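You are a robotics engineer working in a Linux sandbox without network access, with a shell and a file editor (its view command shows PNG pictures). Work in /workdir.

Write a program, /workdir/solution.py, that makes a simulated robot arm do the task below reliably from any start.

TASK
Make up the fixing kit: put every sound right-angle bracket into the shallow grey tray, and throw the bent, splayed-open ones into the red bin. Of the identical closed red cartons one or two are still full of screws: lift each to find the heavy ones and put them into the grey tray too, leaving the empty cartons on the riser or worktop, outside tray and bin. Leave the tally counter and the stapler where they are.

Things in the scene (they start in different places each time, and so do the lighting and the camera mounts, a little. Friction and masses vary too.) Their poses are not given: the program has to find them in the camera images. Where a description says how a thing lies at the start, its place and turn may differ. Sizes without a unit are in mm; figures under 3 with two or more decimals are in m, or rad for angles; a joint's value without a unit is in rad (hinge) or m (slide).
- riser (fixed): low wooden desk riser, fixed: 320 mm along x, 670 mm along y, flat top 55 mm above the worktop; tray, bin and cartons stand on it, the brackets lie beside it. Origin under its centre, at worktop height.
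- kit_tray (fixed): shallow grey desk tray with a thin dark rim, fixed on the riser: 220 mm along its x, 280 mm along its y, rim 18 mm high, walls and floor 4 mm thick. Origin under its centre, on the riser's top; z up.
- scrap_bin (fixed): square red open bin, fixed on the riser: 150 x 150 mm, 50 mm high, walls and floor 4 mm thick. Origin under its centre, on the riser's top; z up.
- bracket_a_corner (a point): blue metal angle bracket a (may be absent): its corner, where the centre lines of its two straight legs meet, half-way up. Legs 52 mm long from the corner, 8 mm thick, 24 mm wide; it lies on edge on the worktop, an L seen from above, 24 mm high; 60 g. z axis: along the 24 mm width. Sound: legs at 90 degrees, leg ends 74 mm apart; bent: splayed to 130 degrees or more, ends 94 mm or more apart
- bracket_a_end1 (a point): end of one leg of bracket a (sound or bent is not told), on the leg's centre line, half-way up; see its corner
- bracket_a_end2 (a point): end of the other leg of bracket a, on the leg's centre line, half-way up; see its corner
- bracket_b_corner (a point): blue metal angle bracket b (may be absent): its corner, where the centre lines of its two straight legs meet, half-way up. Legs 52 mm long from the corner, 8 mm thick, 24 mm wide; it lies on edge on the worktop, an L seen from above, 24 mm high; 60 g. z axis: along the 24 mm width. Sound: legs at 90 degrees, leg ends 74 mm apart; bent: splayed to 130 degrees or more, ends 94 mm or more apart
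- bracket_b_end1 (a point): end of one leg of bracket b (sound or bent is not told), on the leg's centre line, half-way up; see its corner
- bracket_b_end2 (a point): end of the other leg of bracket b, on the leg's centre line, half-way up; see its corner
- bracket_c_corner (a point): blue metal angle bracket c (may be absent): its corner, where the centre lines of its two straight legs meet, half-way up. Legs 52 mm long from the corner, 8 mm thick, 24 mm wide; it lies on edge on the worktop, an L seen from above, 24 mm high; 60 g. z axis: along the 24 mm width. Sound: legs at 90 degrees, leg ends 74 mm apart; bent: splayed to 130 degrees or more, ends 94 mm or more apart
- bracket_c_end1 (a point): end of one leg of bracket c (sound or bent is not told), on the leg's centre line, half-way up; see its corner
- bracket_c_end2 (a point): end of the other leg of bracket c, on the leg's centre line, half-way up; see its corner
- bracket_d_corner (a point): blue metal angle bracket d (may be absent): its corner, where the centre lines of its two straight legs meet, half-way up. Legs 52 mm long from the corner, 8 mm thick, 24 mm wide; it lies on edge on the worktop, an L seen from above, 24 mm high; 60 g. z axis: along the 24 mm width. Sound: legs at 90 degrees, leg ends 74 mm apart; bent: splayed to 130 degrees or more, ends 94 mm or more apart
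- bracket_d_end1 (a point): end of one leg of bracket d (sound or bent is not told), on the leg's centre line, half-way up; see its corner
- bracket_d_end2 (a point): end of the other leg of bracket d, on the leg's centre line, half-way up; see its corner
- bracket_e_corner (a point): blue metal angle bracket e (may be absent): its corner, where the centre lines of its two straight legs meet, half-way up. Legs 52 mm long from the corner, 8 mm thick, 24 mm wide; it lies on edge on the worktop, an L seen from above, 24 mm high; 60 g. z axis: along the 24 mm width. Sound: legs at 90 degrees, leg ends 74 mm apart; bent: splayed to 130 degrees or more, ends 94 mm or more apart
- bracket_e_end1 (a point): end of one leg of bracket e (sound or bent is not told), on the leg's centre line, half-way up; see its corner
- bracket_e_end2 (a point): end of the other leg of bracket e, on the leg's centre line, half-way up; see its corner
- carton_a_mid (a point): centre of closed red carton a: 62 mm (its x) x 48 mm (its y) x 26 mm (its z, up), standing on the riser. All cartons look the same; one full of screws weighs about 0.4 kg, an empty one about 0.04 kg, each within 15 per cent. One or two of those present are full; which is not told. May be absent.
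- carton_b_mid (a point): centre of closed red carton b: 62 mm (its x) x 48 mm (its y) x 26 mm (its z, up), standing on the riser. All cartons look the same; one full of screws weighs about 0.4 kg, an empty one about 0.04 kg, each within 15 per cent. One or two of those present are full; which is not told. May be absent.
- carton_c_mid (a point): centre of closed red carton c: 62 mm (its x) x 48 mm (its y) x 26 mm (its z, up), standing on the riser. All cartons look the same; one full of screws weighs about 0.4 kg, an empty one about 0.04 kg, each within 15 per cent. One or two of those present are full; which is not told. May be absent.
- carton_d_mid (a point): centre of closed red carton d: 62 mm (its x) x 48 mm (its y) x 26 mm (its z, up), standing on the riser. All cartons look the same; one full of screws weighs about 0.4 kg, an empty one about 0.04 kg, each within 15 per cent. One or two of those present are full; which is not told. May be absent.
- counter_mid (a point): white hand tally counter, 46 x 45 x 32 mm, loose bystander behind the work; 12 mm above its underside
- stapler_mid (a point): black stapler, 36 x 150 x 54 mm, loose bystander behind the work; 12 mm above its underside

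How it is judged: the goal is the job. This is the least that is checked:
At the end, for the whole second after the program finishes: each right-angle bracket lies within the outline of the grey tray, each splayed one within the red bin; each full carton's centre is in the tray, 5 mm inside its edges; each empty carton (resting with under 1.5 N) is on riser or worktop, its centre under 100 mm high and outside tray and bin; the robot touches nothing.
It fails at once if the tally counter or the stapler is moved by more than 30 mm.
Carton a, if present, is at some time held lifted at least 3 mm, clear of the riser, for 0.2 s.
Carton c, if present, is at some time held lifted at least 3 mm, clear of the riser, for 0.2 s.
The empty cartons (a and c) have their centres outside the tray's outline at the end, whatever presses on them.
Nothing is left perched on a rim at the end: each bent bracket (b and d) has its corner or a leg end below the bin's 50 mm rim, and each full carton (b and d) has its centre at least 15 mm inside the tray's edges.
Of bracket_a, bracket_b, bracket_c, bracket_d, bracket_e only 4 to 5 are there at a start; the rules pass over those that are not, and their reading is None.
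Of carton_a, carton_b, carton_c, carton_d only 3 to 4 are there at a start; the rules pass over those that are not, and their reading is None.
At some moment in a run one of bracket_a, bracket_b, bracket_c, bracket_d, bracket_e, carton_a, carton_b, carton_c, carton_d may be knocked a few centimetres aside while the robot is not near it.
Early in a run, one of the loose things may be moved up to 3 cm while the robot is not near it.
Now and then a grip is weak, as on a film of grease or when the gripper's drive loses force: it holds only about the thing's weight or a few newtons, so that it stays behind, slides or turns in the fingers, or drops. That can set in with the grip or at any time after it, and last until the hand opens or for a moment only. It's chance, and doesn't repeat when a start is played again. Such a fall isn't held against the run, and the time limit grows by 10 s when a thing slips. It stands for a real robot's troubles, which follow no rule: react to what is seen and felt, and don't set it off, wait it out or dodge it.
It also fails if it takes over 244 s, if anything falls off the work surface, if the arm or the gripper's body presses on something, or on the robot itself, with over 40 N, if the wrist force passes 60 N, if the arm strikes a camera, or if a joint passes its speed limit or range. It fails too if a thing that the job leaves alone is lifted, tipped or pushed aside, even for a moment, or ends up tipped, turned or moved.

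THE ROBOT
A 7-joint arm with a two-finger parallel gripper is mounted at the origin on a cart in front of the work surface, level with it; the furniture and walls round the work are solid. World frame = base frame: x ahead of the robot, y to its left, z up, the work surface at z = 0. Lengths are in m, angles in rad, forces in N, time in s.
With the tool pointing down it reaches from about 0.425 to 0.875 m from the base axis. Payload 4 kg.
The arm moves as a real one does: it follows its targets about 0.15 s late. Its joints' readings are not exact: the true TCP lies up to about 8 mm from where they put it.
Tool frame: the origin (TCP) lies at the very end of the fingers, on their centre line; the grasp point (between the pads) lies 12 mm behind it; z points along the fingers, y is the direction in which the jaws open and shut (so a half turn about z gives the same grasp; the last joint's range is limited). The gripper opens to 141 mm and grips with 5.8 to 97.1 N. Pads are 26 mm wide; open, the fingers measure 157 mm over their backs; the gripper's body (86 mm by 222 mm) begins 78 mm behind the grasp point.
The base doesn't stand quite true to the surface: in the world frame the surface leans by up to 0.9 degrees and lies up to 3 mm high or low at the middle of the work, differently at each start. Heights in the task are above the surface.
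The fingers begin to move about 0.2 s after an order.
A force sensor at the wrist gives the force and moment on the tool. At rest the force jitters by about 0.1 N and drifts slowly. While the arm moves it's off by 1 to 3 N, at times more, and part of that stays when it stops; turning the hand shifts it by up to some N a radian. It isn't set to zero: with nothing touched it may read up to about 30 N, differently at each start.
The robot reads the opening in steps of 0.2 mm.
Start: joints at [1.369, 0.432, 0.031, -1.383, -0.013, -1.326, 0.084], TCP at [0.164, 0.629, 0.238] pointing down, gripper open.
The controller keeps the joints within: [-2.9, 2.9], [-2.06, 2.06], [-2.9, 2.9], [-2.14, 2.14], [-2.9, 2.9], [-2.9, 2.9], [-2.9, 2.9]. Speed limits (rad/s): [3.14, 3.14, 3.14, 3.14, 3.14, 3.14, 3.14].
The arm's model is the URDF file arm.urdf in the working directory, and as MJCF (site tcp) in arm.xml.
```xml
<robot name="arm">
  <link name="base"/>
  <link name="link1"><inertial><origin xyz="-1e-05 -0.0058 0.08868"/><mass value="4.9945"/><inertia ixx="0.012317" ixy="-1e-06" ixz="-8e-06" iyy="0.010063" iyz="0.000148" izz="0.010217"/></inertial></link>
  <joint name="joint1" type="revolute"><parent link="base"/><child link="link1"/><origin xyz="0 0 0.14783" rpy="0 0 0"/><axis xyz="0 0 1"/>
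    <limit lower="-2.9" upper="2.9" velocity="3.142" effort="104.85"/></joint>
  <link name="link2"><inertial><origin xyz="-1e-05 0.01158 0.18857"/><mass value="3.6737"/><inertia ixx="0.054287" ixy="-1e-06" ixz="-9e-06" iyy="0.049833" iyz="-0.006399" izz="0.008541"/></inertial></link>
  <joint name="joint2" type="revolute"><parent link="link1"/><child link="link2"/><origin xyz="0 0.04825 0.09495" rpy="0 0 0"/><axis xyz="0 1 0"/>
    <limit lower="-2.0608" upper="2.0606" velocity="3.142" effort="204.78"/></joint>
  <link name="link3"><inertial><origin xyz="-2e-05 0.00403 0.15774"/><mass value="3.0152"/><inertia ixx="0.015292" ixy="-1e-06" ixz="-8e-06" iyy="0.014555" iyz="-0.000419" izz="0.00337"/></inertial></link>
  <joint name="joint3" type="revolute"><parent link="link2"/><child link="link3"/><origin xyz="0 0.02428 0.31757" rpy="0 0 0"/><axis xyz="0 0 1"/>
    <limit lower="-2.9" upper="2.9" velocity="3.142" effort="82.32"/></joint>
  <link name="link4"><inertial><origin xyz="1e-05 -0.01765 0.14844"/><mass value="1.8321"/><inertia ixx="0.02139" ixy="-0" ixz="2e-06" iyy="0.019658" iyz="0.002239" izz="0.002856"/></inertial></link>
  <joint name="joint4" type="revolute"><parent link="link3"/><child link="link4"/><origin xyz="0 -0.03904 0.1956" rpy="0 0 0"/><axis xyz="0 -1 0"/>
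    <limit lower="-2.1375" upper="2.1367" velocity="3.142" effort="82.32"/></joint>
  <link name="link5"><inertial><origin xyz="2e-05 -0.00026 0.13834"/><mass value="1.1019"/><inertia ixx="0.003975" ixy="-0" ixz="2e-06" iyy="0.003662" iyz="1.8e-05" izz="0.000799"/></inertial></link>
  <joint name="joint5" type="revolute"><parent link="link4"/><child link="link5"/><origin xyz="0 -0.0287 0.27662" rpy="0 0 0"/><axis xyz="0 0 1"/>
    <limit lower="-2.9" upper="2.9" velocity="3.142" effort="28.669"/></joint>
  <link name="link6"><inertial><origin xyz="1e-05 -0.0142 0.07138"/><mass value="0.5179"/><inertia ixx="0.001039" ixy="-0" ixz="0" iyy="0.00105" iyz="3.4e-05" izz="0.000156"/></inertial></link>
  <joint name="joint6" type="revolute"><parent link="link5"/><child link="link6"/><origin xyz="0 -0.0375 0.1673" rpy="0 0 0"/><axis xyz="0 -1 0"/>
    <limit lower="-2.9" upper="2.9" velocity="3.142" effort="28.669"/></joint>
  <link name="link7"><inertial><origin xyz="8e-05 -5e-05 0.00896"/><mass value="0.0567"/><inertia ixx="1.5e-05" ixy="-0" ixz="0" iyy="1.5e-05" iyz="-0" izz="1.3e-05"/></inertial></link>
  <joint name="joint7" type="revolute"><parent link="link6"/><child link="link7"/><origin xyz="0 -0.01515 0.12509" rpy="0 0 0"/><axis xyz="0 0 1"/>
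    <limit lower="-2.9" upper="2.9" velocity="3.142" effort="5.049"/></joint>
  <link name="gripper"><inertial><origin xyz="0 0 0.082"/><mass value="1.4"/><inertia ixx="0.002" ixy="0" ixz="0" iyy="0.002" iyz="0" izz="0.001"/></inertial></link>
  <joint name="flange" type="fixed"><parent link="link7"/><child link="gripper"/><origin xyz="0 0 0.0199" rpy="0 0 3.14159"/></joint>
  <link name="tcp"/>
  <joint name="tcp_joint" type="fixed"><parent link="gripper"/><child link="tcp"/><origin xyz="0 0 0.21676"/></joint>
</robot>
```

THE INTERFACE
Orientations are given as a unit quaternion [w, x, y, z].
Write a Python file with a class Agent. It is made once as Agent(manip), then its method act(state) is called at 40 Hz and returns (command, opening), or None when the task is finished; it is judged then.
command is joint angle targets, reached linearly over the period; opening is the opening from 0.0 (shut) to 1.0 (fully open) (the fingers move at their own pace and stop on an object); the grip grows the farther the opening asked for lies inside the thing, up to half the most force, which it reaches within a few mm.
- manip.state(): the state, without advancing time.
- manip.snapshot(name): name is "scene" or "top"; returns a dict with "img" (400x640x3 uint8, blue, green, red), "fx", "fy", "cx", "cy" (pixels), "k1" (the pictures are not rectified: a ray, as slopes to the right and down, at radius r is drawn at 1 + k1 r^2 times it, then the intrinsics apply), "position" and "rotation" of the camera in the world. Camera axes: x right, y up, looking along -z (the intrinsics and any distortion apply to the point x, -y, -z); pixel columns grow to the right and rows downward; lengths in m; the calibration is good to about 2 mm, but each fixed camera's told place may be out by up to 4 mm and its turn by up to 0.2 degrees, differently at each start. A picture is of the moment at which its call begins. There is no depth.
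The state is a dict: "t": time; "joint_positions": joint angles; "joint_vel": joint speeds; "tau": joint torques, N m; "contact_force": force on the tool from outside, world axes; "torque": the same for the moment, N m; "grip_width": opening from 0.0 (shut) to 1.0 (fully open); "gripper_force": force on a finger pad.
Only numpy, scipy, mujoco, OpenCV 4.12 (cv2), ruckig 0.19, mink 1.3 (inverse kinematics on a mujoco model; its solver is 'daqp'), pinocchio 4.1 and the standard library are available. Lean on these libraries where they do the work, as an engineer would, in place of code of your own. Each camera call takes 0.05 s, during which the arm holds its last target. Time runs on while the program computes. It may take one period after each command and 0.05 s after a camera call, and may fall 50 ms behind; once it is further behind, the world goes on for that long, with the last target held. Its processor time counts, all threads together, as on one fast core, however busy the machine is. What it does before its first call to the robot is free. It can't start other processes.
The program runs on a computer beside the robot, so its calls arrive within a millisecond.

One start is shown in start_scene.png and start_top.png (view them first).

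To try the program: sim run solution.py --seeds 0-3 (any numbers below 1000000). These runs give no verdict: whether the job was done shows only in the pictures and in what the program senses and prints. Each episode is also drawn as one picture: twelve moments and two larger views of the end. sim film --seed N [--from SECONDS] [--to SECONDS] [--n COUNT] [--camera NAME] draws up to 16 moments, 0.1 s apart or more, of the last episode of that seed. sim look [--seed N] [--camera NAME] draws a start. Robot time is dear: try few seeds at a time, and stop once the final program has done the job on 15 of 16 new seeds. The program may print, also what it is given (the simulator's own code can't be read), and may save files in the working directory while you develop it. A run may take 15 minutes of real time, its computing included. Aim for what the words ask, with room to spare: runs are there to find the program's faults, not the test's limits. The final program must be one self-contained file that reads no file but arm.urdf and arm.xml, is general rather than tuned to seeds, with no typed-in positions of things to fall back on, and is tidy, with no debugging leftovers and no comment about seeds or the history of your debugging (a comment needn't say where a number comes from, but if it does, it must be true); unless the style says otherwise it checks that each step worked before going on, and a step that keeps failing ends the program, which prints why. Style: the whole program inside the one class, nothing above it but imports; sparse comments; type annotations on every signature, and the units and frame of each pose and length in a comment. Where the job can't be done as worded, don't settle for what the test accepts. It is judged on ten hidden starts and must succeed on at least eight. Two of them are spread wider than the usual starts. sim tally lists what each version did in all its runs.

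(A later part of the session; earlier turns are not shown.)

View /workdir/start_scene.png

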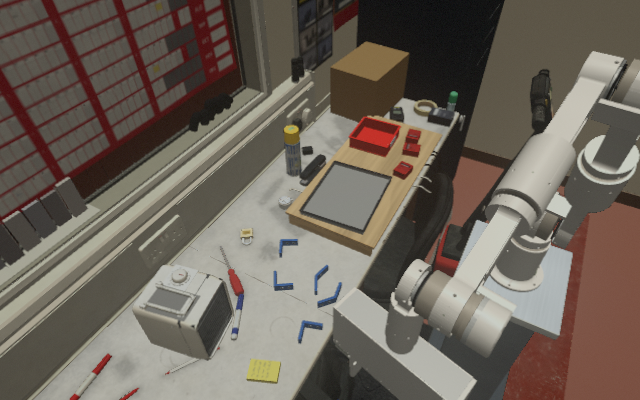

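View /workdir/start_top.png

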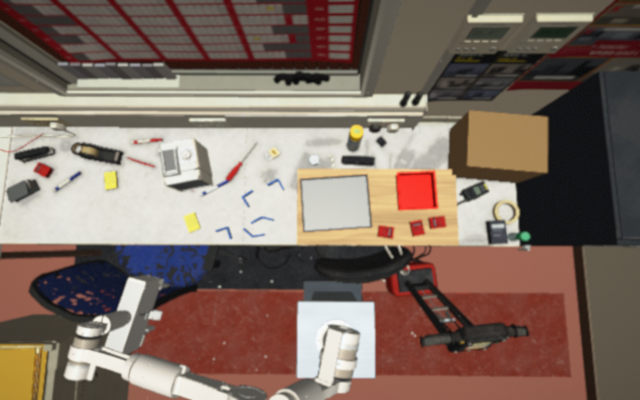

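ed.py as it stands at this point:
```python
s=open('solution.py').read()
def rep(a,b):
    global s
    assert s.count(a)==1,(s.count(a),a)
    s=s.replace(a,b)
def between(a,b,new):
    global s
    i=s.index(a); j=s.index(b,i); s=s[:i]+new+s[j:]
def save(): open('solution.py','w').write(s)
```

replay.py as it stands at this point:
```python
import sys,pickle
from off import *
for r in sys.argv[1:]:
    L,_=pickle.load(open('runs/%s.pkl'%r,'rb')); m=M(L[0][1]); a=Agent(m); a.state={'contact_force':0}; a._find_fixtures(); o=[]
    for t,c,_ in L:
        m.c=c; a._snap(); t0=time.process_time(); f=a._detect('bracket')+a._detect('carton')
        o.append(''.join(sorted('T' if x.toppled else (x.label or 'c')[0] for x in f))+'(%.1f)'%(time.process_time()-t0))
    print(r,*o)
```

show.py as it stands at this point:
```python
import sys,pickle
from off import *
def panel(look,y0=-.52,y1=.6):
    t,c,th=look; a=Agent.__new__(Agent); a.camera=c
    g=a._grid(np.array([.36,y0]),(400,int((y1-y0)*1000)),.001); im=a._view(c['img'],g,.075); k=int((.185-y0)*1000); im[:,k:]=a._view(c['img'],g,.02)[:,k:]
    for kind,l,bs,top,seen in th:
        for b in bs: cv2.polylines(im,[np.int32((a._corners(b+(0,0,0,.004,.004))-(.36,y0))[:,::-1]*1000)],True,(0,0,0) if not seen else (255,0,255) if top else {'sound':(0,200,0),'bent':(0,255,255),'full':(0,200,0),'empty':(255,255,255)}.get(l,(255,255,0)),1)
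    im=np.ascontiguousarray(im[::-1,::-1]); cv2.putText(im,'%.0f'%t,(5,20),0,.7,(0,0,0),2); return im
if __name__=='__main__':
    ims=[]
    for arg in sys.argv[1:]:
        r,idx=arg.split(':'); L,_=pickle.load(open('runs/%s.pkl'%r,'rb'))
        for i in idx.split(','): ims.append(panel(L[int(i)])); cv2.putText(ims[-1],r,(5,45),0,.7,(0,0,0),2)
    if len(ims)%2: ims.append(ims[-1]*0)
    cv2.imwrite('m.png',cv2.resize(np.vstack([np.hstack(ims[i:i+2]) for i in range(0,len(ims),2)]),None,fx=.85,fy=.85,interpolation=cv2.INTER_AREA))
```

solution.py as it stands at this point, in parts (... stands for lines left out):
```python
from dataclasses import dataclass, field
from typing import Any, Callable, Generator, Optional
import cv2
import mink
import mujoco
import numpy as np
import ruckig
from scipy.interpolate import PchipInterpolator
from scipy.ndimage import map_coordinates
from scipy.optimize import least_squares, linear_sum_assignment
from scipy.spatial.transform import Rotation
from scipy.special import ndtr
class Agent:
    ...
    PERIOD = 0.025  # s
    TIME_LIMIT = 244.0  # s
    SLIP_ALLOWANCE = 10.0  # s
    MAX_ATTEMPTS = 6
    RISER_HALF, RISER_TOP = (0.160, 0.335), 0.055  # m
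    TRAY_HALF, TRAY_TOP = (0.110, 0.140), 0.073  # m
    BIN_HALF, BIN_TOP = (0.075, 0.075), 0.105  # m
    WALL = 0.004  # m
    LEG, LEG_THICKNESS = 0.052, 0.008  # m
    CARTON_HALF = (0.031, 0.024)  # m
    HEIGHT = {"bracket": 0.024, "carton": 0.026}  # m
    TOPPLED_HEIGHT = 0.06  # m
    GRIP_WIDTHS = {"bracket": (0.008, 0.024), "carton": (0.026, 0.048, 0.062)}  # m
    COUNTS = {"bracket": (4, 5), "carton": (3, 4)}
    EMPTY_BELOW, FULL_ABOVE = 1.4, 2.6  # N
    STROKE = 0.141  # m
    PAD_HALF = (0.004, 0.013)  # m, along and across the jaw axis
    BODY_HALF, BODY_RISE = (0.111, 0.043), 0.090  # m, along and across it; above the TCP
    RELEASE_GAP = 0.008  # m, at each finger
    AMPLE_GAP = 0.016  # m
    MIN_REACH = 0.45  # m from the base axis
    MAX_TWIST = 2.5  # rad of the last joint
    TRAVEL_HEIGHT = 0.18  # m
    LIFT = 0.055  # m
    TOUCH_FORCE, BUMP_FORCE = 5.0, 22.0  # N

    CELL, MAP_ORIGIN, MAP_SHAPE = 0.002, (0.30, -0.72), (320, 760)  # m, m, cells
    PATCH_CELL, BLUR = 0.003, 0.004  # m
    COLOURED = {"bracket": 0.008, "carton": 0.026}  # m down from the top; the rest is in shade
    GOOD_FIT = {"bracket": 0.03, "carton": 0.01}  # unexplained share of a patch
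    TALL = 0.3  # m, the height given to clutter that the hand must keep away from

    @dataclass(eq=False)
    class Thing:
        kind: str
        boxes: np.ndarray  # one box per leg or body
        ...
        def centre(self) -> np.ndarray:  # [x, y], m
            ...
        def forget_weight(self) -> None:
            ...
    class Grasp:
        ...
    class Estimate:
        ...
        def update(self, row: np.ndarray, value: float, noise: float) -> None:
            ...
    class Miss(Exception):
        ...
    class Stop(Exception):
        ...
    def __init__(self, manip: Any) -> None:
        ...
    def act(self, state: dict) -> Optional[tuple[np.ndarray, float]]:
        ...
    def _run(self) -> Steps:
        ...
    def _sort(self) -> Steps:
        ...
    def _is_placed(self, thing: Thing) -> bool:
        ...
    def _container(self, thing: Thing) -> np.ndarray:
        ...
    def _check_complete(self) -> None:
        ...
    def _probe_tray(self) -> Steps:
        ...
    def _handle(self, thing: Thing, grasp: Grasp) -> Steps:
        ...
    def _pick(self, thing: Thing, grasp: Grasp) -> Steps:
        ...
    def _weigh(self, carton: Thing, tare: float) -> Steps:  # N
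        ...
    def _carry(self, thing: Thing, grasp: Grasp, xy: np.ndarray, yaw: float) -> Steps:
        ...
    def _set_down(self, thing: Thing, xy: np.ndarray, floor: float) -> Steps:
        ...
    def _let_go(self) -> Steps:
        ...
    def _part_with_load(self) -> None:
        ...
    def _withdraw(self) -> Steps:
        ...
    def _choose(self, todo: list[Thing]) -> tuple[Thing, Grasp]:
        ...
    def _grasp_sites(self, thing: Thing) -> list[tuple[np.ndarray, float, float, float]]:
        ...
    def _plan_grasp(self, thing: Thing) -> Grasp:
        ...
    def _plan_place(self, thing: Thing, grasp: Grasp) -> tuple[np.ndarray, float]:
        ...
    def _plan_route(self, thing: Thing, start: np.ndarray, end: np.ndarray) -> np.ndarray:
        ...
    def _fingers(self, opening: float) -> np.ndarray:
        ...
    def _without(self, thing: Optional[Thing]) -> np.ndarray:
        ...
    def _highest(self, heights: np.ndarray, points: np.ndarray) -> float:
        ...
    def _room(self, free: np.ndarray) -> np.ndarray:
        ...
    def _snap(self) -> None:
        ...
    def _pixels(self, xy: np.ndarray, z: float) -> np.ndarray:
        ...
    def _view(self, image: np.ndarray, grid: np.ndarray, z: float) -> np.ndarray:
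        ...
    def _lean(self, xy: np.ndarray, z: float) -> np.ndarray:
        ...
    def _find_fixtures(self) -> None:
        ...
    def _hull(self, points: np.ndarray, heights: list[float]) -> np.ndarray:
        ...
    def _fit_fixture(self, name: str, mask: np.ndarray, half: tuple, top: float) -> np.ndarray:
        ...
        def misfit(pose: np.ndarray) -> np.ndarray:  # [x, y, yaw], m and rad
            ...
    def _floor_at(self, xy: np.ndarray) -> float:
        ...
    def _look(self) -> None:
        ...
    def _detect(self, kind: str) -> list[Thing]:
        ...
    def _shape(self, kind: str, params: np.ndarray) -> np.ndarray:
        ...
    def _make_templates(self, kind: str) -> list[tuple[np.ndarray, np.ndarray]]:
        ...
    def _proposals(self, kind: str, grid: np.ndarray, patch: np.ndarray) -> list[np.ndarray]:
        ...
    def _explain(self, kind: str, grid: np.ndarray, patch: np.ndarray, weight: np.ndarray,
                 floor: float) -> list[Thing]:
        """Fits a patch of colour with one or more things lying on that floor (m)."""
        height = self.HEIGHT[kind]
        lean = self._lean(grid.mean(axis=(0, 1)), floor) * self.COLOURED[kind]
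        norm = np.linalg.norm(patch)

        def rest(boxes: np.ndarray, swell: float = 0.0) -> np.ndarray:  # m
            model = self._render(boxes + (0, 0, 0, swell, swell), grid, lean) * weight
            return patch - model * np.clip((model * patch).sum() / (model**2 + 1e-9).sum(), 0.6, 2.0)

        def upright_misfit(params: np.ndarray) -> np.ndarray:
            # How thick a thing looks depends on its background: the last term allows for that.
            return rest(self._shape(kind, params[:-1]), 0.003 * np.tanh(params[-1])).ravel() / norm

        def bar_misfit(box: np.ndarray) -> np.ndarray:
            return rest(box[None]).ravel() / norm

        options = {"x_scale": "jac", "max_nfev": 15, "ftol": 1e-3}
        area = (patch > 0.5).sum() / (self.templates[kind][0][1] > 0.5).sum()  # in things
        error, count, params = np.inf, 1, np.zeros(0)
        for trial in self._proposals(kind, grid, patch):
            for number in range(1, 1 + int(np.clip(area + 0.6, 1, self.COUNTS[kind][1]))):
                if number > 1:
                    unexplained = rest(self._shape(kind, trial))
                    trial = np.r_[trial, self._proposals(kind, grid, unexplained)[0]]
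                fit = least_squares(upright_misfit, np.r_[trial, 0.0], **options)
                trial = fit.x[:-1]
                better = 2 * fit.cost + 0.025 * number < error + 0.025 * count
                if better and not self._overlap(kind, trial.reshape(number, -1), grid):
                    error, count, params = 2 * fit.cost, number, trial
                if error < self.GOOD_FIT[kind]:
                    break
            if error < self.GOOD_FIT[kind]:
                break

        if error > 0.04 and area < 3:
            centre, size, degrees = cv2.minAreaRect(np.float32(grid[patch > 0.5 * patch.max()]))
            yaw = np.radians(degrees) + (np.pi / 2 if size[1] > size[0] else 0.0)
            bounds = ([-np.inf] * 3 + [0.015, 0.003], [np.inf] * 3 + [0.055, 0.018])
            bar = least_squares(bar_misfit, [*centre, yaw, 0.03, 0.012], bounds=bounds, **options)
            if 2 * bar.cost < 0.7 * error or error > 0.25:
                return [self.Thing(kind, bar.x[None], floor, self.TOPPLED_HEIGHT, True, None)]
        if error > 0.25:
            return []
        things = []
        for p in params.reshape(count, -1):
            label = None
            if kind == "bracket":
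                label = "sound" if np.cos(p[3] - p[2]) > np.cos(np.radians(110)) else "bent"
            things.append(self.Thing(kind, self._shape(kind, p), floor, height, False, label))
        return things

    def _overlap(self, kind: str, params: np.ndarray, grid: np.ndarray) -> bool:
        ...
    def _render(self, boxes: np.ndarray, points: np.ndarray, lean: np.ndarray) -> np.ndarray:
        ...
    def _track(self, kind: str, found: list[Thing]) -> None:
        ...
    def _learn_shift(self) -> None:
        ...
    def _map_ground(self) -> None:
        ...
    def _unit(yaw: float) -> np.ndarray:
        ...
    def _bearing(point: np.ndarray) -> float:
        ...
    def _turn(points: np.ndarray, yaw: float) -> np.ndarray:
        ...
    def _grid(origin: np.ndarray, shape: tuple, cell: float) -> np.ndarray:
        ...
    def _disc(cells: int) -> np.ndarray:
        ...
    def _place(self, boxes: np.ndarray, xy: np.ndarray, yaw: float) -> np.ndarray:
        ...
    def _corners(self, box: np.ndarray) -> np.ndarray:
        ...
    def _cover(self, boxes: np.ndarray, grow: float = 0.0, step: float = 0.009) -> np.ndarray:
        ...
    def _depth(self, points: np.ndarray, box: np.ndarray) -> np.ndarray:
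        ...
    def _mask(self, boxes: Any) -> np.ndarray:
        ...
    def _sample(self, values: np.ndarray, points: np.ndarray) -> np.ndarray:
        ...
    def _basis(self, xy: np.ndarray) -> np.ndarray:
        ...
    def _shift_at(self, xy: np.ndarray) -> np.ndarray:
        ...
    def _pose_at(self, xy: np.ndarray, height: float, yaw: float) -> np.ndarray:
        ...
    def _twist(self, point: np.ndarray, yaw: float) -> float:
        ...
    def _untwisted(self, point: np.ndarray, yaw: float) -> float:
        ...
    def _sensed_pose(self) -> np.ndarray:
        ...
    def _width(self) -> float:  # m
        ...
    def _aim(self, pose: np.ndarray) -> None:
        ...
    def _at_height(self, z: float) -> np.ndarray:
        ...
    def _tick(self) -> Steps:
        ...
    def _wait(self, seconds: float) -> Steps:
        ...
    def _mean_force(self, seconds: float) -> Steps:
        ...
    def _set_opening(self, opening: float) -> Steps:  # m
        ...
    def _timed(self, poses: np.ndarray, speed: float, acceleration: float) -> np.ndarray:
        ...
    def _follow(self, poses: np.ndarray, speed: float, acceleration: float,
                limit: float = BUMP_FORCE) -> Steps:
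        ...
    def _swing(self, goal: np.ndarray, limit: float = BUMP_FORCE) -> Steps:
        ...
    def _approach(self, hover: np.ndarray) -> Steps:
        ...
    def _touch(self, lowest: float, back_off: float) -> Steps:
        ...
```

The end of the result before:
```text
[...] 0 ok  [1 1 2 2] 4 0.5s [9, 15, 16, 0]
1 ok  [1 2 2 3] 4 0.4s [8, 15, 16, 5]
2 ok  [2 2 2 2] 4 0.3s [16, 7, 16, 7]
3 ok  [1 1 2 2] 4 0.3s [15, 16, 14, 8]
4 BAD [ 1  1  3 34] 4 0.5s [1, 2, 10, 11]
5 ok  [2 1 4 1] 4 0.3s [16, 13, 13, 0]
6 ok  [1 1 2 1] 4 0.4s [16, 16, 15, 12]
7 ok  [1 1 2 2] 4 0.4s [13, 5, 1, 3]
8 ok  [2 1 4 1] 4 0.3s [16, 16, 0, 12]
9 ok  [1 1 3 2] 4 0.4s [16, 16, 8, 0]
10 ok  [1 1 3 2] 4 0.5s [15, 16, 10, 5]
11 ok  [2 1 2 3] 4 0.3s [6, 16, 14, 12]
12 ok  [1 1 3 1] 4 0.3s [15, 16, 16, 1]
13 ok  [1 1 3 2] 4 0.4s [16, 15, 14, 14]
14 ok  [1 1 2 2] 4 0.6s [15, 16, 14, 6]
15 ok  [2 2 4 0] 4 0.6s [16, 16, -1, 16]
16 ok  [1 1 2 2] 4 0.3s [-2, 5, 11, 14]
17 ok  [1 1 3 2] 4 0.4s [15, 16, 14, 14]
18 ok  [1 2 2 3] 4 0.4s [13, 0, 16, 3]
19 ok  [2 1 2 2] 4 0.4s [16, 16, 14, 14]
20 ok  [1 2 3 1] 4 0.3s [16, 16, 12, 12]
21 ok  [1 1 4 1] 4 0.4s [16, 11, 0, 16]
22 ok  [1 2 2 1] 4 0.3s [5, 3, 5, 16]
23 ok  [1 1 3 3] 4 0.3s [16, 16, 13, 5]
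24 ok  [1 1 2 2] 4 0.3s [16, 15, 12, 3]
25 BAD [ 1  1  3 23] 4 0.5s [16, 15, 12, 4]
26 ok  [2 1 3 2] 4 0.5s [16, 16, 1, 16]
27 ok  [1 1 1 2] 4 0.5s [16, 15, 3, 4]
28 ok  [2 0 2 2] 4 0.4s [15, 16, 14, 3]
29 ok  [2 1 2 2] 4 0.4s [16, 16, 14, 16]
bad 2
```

```bash
cd /workdir; python3 - <<'E'
from ed import *
between('''        options = {"x_scale"''','''        if error > 0.04 and area''','''        def refine(rows: np.ndarray) -> np.ndarray:  # one row of parameters per thing
            nonlocal error, best
            fit = least_squares(upright_misfit, np.r_[rows.ravel(), 0.0], **options)
            rows = fit.x[:-1].reshape(rows.shape)
            better = 2 * fit.cost + 0.025 * len(rows) < error + 0.025 * len(best)
            if better and not self._overlap(kind, rows, grid):
                error, best = 2 * fit.cost, rows
            return rows

        def additions(rows: np.ndarray) -> list[np.ndarray]:
            proposals = self._proposals(kind, grid, rest(self._shape(kind, rows)))
            return [np.vstack([rows, proposal]) for proposal in proposals]

        options = {"x_scale": "jac", "max_nfev": 12, "ftol": 1e-3}
        area = (patch > 0.5).sum() / (self.templates[kind][0][1] > 0.5).sum()  # in things
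        most = min(int(area + 0.6), self.COUNTS[kind][1])
        error, best = np.inf, np.zeros((0, 0))
        for first in self._proposals(kind, grid, patch):
            if error > self.GOOD_FIT[kind]:
                rows = refine(first[None])
                while len(rows) < most and error > self.GOOD_FIT[kind]:
                    rows = refine(additions(rows)[0])
        # Things that touch: try other fits for each in turn.
        for index in range(len(best) if len(best) > 1 else 0):
            for rows in additions(np.delete(best, index, axis=0))[:3]:
                if error > self.GOOD_FIT[kind]:
                    refine(np.insert(rows[:-1], index, rows[-1], axis=0))

''')
rep("for p in params.reshape(count, -1):","for p in best:")
rep('"carton": 0.01}','"carton": 0.005}')
save()
E
export OMP_NUM_THREADS=1; python3 replay.py 709183 709181; python3 synth.py 0 3 | grep -i bad; python3 synth.py 0 2 | grep -i bad
cat solution.py tail.py > dev.py; sim run dev.py --seeds 2-5
```

```text
709183 Tbcccsss(0.4) Tbcccsss(0.4) Tbcccsss(0.4) Tbcccsss(0.4) Tbcccsss(0.4) Tbcccsss(0.3) Tbcccsss(0.3) Tbcccsss(0.3) Tbcccsss(0.3) Tbcccsss(0.4)
709181 Tbbcccsss(0.4) Tbbcccsss(0.4) Tbbcccsss(0.4) Tbbcccsss(0.4) Tbbcccsss(0.4) Tbbcccsss(0.4) Tbbcccsss(0.4) Tbbcccsss(0.4) Tbbcccsss(0.4) Tbbcccsss(0.4) Tbbcccsss(0.4)
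3 BAD [ 1  1 47  1  2  4] 7 6.2s [4, 15, 16, 0, -5, 3, -1]
13 BAD [47  2 48  4  2  3] 6 1.7s [15, 16, 14, 14, 2, 0]
16 BAD [47  2 47  2  2  2] 6 1.6s [-1, 13, 15, 1, 13, 3]
17 BAD [99  1 99  3  1  1] 6 4.7s [3, 16, 15, 2, 7, -4]
bad 4
bad 0
seed 2: ran (139.59 s, 4.57 s of it while the program computed)
  peaks (forces smoothed over 0.04 s; joint_speed as a share of its limit): {'wrist_N': 35.18, 'joint_speed': 0.54}
  printed:
    run 297602
    0.0 things ['sound', 'bent', 'sound', 'sound', 'carton', 'carton', 'carton']
    8 bent (0.524,0.392) sc16 op46 dz3.9 w7.8 gf49 dz-7.5
    27 carton (0.470,-0.277) sc16 op86 dz-0.6 w47.9 gf49 W=0.59 dz-3.2
    43 carton (0.577,-0.415) sc16 op86 dz-0.0 w47.9 gf49 W=4.52 dz-3.0
    63 carton (0.447,-0.428) sc16 op86 dz-0.5 w47.9 gf48 W=3.41 dz-2.9
    83 sound (0.628,0.251) sc16 op50 dz0.1 w7.8 gf49 dz-3.2
    101 sound (0.434,0.378) sc16 op46 dz0.0 w7.8 gf49 dz-3.2
    119 sound (0.466,0.286) sc15 op46 dz0.1 w7.8 gf49 dz2.9
    Done: sound bracket, bent bracket, sound bracket, sound bracket, full carton, empty carton, full carton
    innov [-5.1, 2.1, 6.9, -1.3, 0.0, -1.1] shift [-7.2 -1.4 -9.2  3.9 -0.4 -4.8] level [-2.6  2.  10.1]
seed 3: ran (150.66 s, 5.78 s of it while the program computed)
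  peaks (forces smoothed over 0.04 s; joint_speed as a share of its limit): {'wrist_N': 14.89, 'joint_speed': 0.49}
  printed:
    run 297562
    0.0 things ['bent', 'sound', 'sound', 'sound', 'bent', 'carton', 'carton', 'carton']
    8 bent (0.629,0.267) sc16 op46 dz2.0 w7.8 gf49 dz-4.8
    27 bent (0.448,0.467) sc16 op46 dz-2.3 w7.8 gf49 dz-3.2
    46.4   CHANGED ['carton:80']
    46 carton (0.419,-0.321) sc15 op100 dz-1.7 w62.0 gf48 W=0.65 dz0.6
    63 sound (0.489,0.218) sc16 op46 dz-0.0 w7.8 gf49 dz5.8
    80 carton (0.569,-0.431) sc14 op100 dz0.4 w61.8 gf49 W=0.44 dz-3.4
    97 sound (0.487,0.329) sc15 op50 dz-0.1 w7.8 gf49 dz-2.5
    113 carton (0.466,-0.246) sc14 op82 dz-0.2 w47.9 gf48 W=4.28 dz-2.1
    132 sound (0.567,0.398) sc15 op42 dz0.1 w7.8 gf48 dz-3.1
    Done: bent bracket, sound bracket, sound bracket, sound bracket, bent bracket, empty carton, full carton, empty carton
    innov [-9.8, -1.5, -0.8, 0.7, -1.5, -0.3, -4.6, 0.2] shift [-3.2 -1.2 -7.3  8.8  2.2 -5.4] level [-4.6 11.3  4.2]
seed 4: ran (135.47 s, 4.9 s of it while the program computed)
  peaks (forces smoothed over 0.04 s; joint_speed as a share of its limit): {'wrist_N': 22.09, 'joint_speed': 0.51}
  printed:
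    run 297716
    0.0 things ['bent', 'bent', 'sound', 'sound', 'carton', 'carton', 'carton']
    7.9   CHANGED ['sound:18']
    8 bent (0.620,0.230) sc16 op46 dz-1.0 w7.8 gf49 dz-3.7
    27 bent (0.495,0.401) sc16 op46 dz1.1 w7.8 gf49 dz-3.7
    46 carton (0.451,-0.213) sc16 op86 dz1.1 w47.9 gf48 W=4.05 dz-4.3
    64 carton (0.435,-0.331) sc16 op86 dz0.8 w47.9 gf49 W=4.31 dz-3.6
    84 carton (0.547,-0.421) sc16 op86 dz-0.4 w47.9 gf48 W=0.72 dz-3.2
    101 sound (0.428,0.310) sc16 op50 dz0.4 w7.8 gf49 dz-3.6
    117 sound (0.497,0.292) sc15 op42 dz0.1 w7.8 gf49 dz-3.1
    Done: bent bracket, bent bracket, sound bracket, sound bracket, empty carton, full carton, full carton
    innov [-2.1, -0.2, -0.7, -0.1, -3.6, 3.9, -0.7] shift [-0.8  0.8 -4.7  1.8 -2.1 -6.2] level [ 2.  -8.8 -2.4]
seed 5: ran (172.87 s, 8.69 s of it while the program computed)
  peaks (forces smoothed over 0.04 s; joint_speed as a share of its limit): {'wrist_N': 32.49, 'joint_speed': 0.51}
  printed:
    run 297522
    0.0 things ['bent', 'sound', 'sound', 'sound', 'bent', 'carton', 'carton', 'carton', 'carton']
    8 bent (0.415,0.260) sc16 op46 dz3.7 w7.8 gf49 dz-4.6
    27 bent (0.612,0.286) sc16 op46 dz1.0 w7.8 gf49 dz-4.6
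    46 carton (0.455,-0.218) sc15 op100 dz-0.5 w61.8 gf49 W=0.70 dz0.3
    63 carton (0.446,-0.421) sc16 op86 dz-0.1 w47.9 gf49 W=4.00 dz-2.9
    82 carton (0.568,-0.437) sc15 op100 dz-0.5 w61.8 gf49 W=3.76 dz-2.7
    102 sound (0.545,0.360) sc16 op50 dz0.2 w7.8 gf49 dz-3.2
    119 sound (0.546,0.264) sc16 op46 dz-0.0 w7.8 gf48 dz-3.2
    136 sound (0.462,0.461) sc15 op46 dz0.0 w7.8 gf49 dz-3.1
    152 carton (0.466,-0.323) sc11 op74 dz-0.1 w47.9 gf49 W=0.55 dz-3.1
    Done: bent bracket, sound bracket, sound bracket, sound bracket, bent bracket, full carton, empty carton, empty carton, full carton
    innov [-5.8, -0.5, -0.4, -1.4, 3.8, -0.4, -0.3, -3.4] shift [-2.9 -1.  -7.9  5.   2.9 -2.2] level [-3.1 -1.3 12.6]
seed 2 drawn, picture: /workdir/pics/film_10_2.png
seed 3 drawn, picture: /workdir/pics/film_10_3.png
seed 4 drawn, picture: /workdir/pics/film_10_4.png
seed 5 drawn, picture: /workdir/pics/film_10_5.png
4 run
Traceback (most recent call last):
  File "/workdir/synth.py", line 47, in <module>
    ims=(ims+[ims[0]*0]*8)[:8]; cv2.imwrite('m.png',cv2.resize(np.vstack([np.hstack(ims[i:i+2]) for i in range(0,8,2)]),None,fx=.85,fy=.85))
              ~~~^^^
IndexError: list index out of range
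```

```bash
cd /workdir; python3 show.py 297602:0,-1 297562:3,4,-1 297716:-1 297522:0,-1
cat > pk.py <<'E'
import pickle,numpy as np,sys
np.set_printoptions(precision=1,suppress=True,linewidth=150)
for r in sys.argv[1:]:
    _,g=pickle.load(open('/workdir/runs/%s.pkl'%r,'rb')); F=g[:,3:6]-g[0,3:6]; n=np.linalg.norm(F,axis=1)
    i=[k for k in range(20,len(n)-20) if n[k]>18 and n[k]==n[k-20:k+20].max()]
    for k in i: print(r,round(g[k,0],1),F[k].round(0),round(g[k,1]*1e3,1),round(g[k,2],1),g[k,6:9]*1e3)
E
python3 pk.py 297602 297562 297716 297522
python3 - <<'E'
import pickle,numpy as np,mujoco
np.set_printoptions(precision=1,suppress=True,linewidth=150)
m=mujoco.MjModel.from_xml_path('/workdir/arm.xml'); d=mujoco.MjData(m)
def fk(q): d.qpos[:]=q; mujoco.mj_kinematics(m,d); return d.site_xpos[0].copy()
_,g=pickle.load(open('/workdir/runs/297602.pkl','rb')); F=g[:,3:6]-g[0,3:6]; k=np.linalg.norm(F,axis=1).argmax()
for j in range(k-30,k+40,2): print('%.2f'%g[j,0],np.r_[g[j,1]*1e3,g[j,2]],F[j],g[j,6:9]*1e3,fk(g[j,10:])*1e3)
E
```

View /workdir/m.png

```text
297602 5.0 [-5.  1. 18.] 30.0 8.8 [566.3   5.8  59.3]
297602 40.3 [-9.  4. 16.] 63.6 8.3 [ 469.9 -271.9   49.8]
297602 97.2 [-5.  2. 24.] 7.8 59.3 [493.3 -35.1  56.2]
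297602 98.0 [-16.   2.  30.] 23.3 15.1 [493.3 -35.1  56.2]
297602 107.0 [-5. -2. 19.] 46.0 9.6 [423.5 380.6   3.9]
297602 114.5 [-5.  1. 22.] 7.8 59.8 [508.2  67.6  57.2]
297602 115.4 [-18.  -2.  30.] 23.5 15.1 [508.2  67.6  57.2]
297602 124.2 [-4.  0. 19.] 46.0 9.6 [456.7 288.3   3.1]
297716 33.6 [-15.   0.  16.] 34.1 8.3 [494.5 401.8   4.6]
297716 51.9 [-3.  3. 18.] 85.9 9.1 [ 450.1 -210.8   61.4]
297716 61.2 [-5. 11. 19.] 63.7 9.7 [603.4 -70.2  61.3]
297716 70.4 [-2.  3. 18.] 86.1 9.1 [ 435.1 -328.7   62.3]
297716 106.4 [-3.  1. 20.] 49.9 10.4 [430.8 309.7   5.6]
297716 123.4 [-14.   3.  13.] 30.1 6.6 [495.  291.3   4.9]
297522 5.1 [-4.  2. 18.] 30.0 8.7 [536.7 -20.9  58.8]
297522 53.7 [-1.  1. 20.] 100.0 10.1 [ 455.5 -212.6   52.4]
297522 115.2 [-3.  0. 19.] 7.8 49.6 [516.3  -2.3  56.5]
297522 116.2 [-14.  -2.  24.] 23.6 12.2 [516.3  -2.3  56.7]
297522 132.1 [-5.  0. 17.] 7.8 57.9 [536.4  53.   57.1]
297522 133.0 [-18.  -2.  28.] 23.5 13.7 [536.4  53.   57.1]
114.65 [ 7.8 58.5] [-4.6  0.9 19. ] [508.2  67.6  57.2] [508.3  67.5  56.7]
114.70 [ 7.8 58.4] [-4.2  1.  18.6] [508.2  67.6  57.2] [508.3  67.5  56.7]
114.75 [ 7.8 58.3] [-3.7  1.3 18.4] [508.2  67.6  57.2] [508.3  67.5  56.7]
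114.80 [ 7.8 58.2] [-3.5  1.  18.4] [508.2  67.6  57.2] [508.3  67.5  56.7]
114.85 [ 7.8 58.2] [-3.4  1.  18.3] [508.2  67.6  57.2] [508.3  67.5  56.7]
114.90 [ 7.8 58.1] [-3.4  1.1 18.1] [508.2  67.6  57.2] [508.3  67.5  56.7]
114.95 [ 7.8 58.1] [-3.3  1.2 18. ] [508.2  67.6  57.2] [508.3  67.5  56.7]
115.00 [ 7.8 58.1] [-3.3  1.  18.1] [508.2  67.6  57.2] [508.3  67.5  56.7]
115.05 [ 7.8 58.1] [-3.2  1.1 18.1] [508.2  67.6  57.2] [508.3  67.5  56.7]
115.10 [ 7.8 58.1] [-3.2  1.1 18.2] [508.2  67.6  57.2] [508.3  67.5  56.7]
115.15 [10.8 10.5] [-8.2 -2.  21.6] [508.2  67.6  57.2] [507.3  66.5  56.7]
115.20 [16.5 12.4] [-14.9  -1.9  26.2] [508.2  67.6  57.2] [505.3  64.5  56.7]
115.25 [21.1 14.7] [-17.3  -2.5  29.8] [508.2  67.6  57.2] [503.7  63.   56.7]
115.30 [22.7 15.1] [-17.7  -1.4  30.3] [508.2  67.6  57.2] [503.1  62.4  56.8]
115.35 [23.3 15. ] [-17.9  -2.8  30. ] [508.2  67.6  57.2] [502.9  62.2  56.8]
115.40 [23.5 15.1] [-18.2  -2.1  30.2] [508.2  67.6  57.2] [502.9  62.1  56.8]
115.45 [23.6 15.1] [-18.2  -2.3  29.7] [508.2  67.6  57.4] [502.8  62.1  56.8]
115.50 [23.6 15. ] [-17.8  -2.5  30. ] [508.2  67.6  58.6] [502.8  62.1  56.8]
115.55 [23.6 14.3] [-17.5  -2.5  28.2] [508.2  67.6  61.7] [502.8  62.1  56.8]
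115.60 [23.6 10.7] [-15.   -2.4  21.4] [508.2  67.6  67.3] [502.8  62.1  56.9]
115.65 [23.6  1.2] [-5.1 -1.6  0.9] [508.2  67.6  75.5] [503.3  62.2  57. ]
115.70 [23.8  0. ] [ 1.1 -3.8 -2.1] [508.2  67.6  86.1] [506.4  63.9  58.5]
115.75 [23.8  0. ] [ 0.1 -0.7 -2.5] [508.2  67.6  99. ] [507.   64.   63.2]
115.80 [23.8  0. ] [-0.6  1.3 -2. ] [508.2  67.6 113.2] [506.3  63.9  70.7]
115.85 [23.8  0. ] [ 0.3  0.5 -2.2] [508.2  67.6 127.8] [506.1  63.9  80.4]
115.90 [23.8  0. ] [-1.2  2.1 -0. ] [508.2  67.6 141.8] [506.2  64.   92.1]
115.95 [23.8  0. ] [-1.4  0.5 -0.1] [508.2  67.6 154.2] [506.7  64.2 105.1]
116.00 [23.8  0. ] [-1.3  1.   1.4] [508.2  67.6 164.1] [507.1  64.6 118.8]
116.05 [23.8  0. ] [-1.2  0.3  0.5] [508.2  67.6 171.6] [507.5  65.3 132.1]
116.10 [23.8  0. ] [ 0.4 -0.8  1.4] [508.2  67.6 176.6] [507.7  66.4 144.3]
116.15 [23.8  0. ] [-0.2  1.8  1.3] [508.2  67.6 179.1] [507.7  67.7 154.6]
116.20 [23.8  0. ] [-0.6 -0.4  0.9] [508.2  67.6 179.9] [508.   67.3 162.8]
116.25 [23.8  0. ] [-0.3  0.6  0.8] [508.2  67.6 180. ] [508.   66.9 168.8]
116.30 [23.8  0. ] [-0.6  0.9  0.8] [508.2  67.6 180. ] [507.8  66.9 172.7]
116.35 [23.8  0. ] [0.1 0.5 0.7] [508.3  68.1 180. ] [507.7  67.3 175.2]
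```

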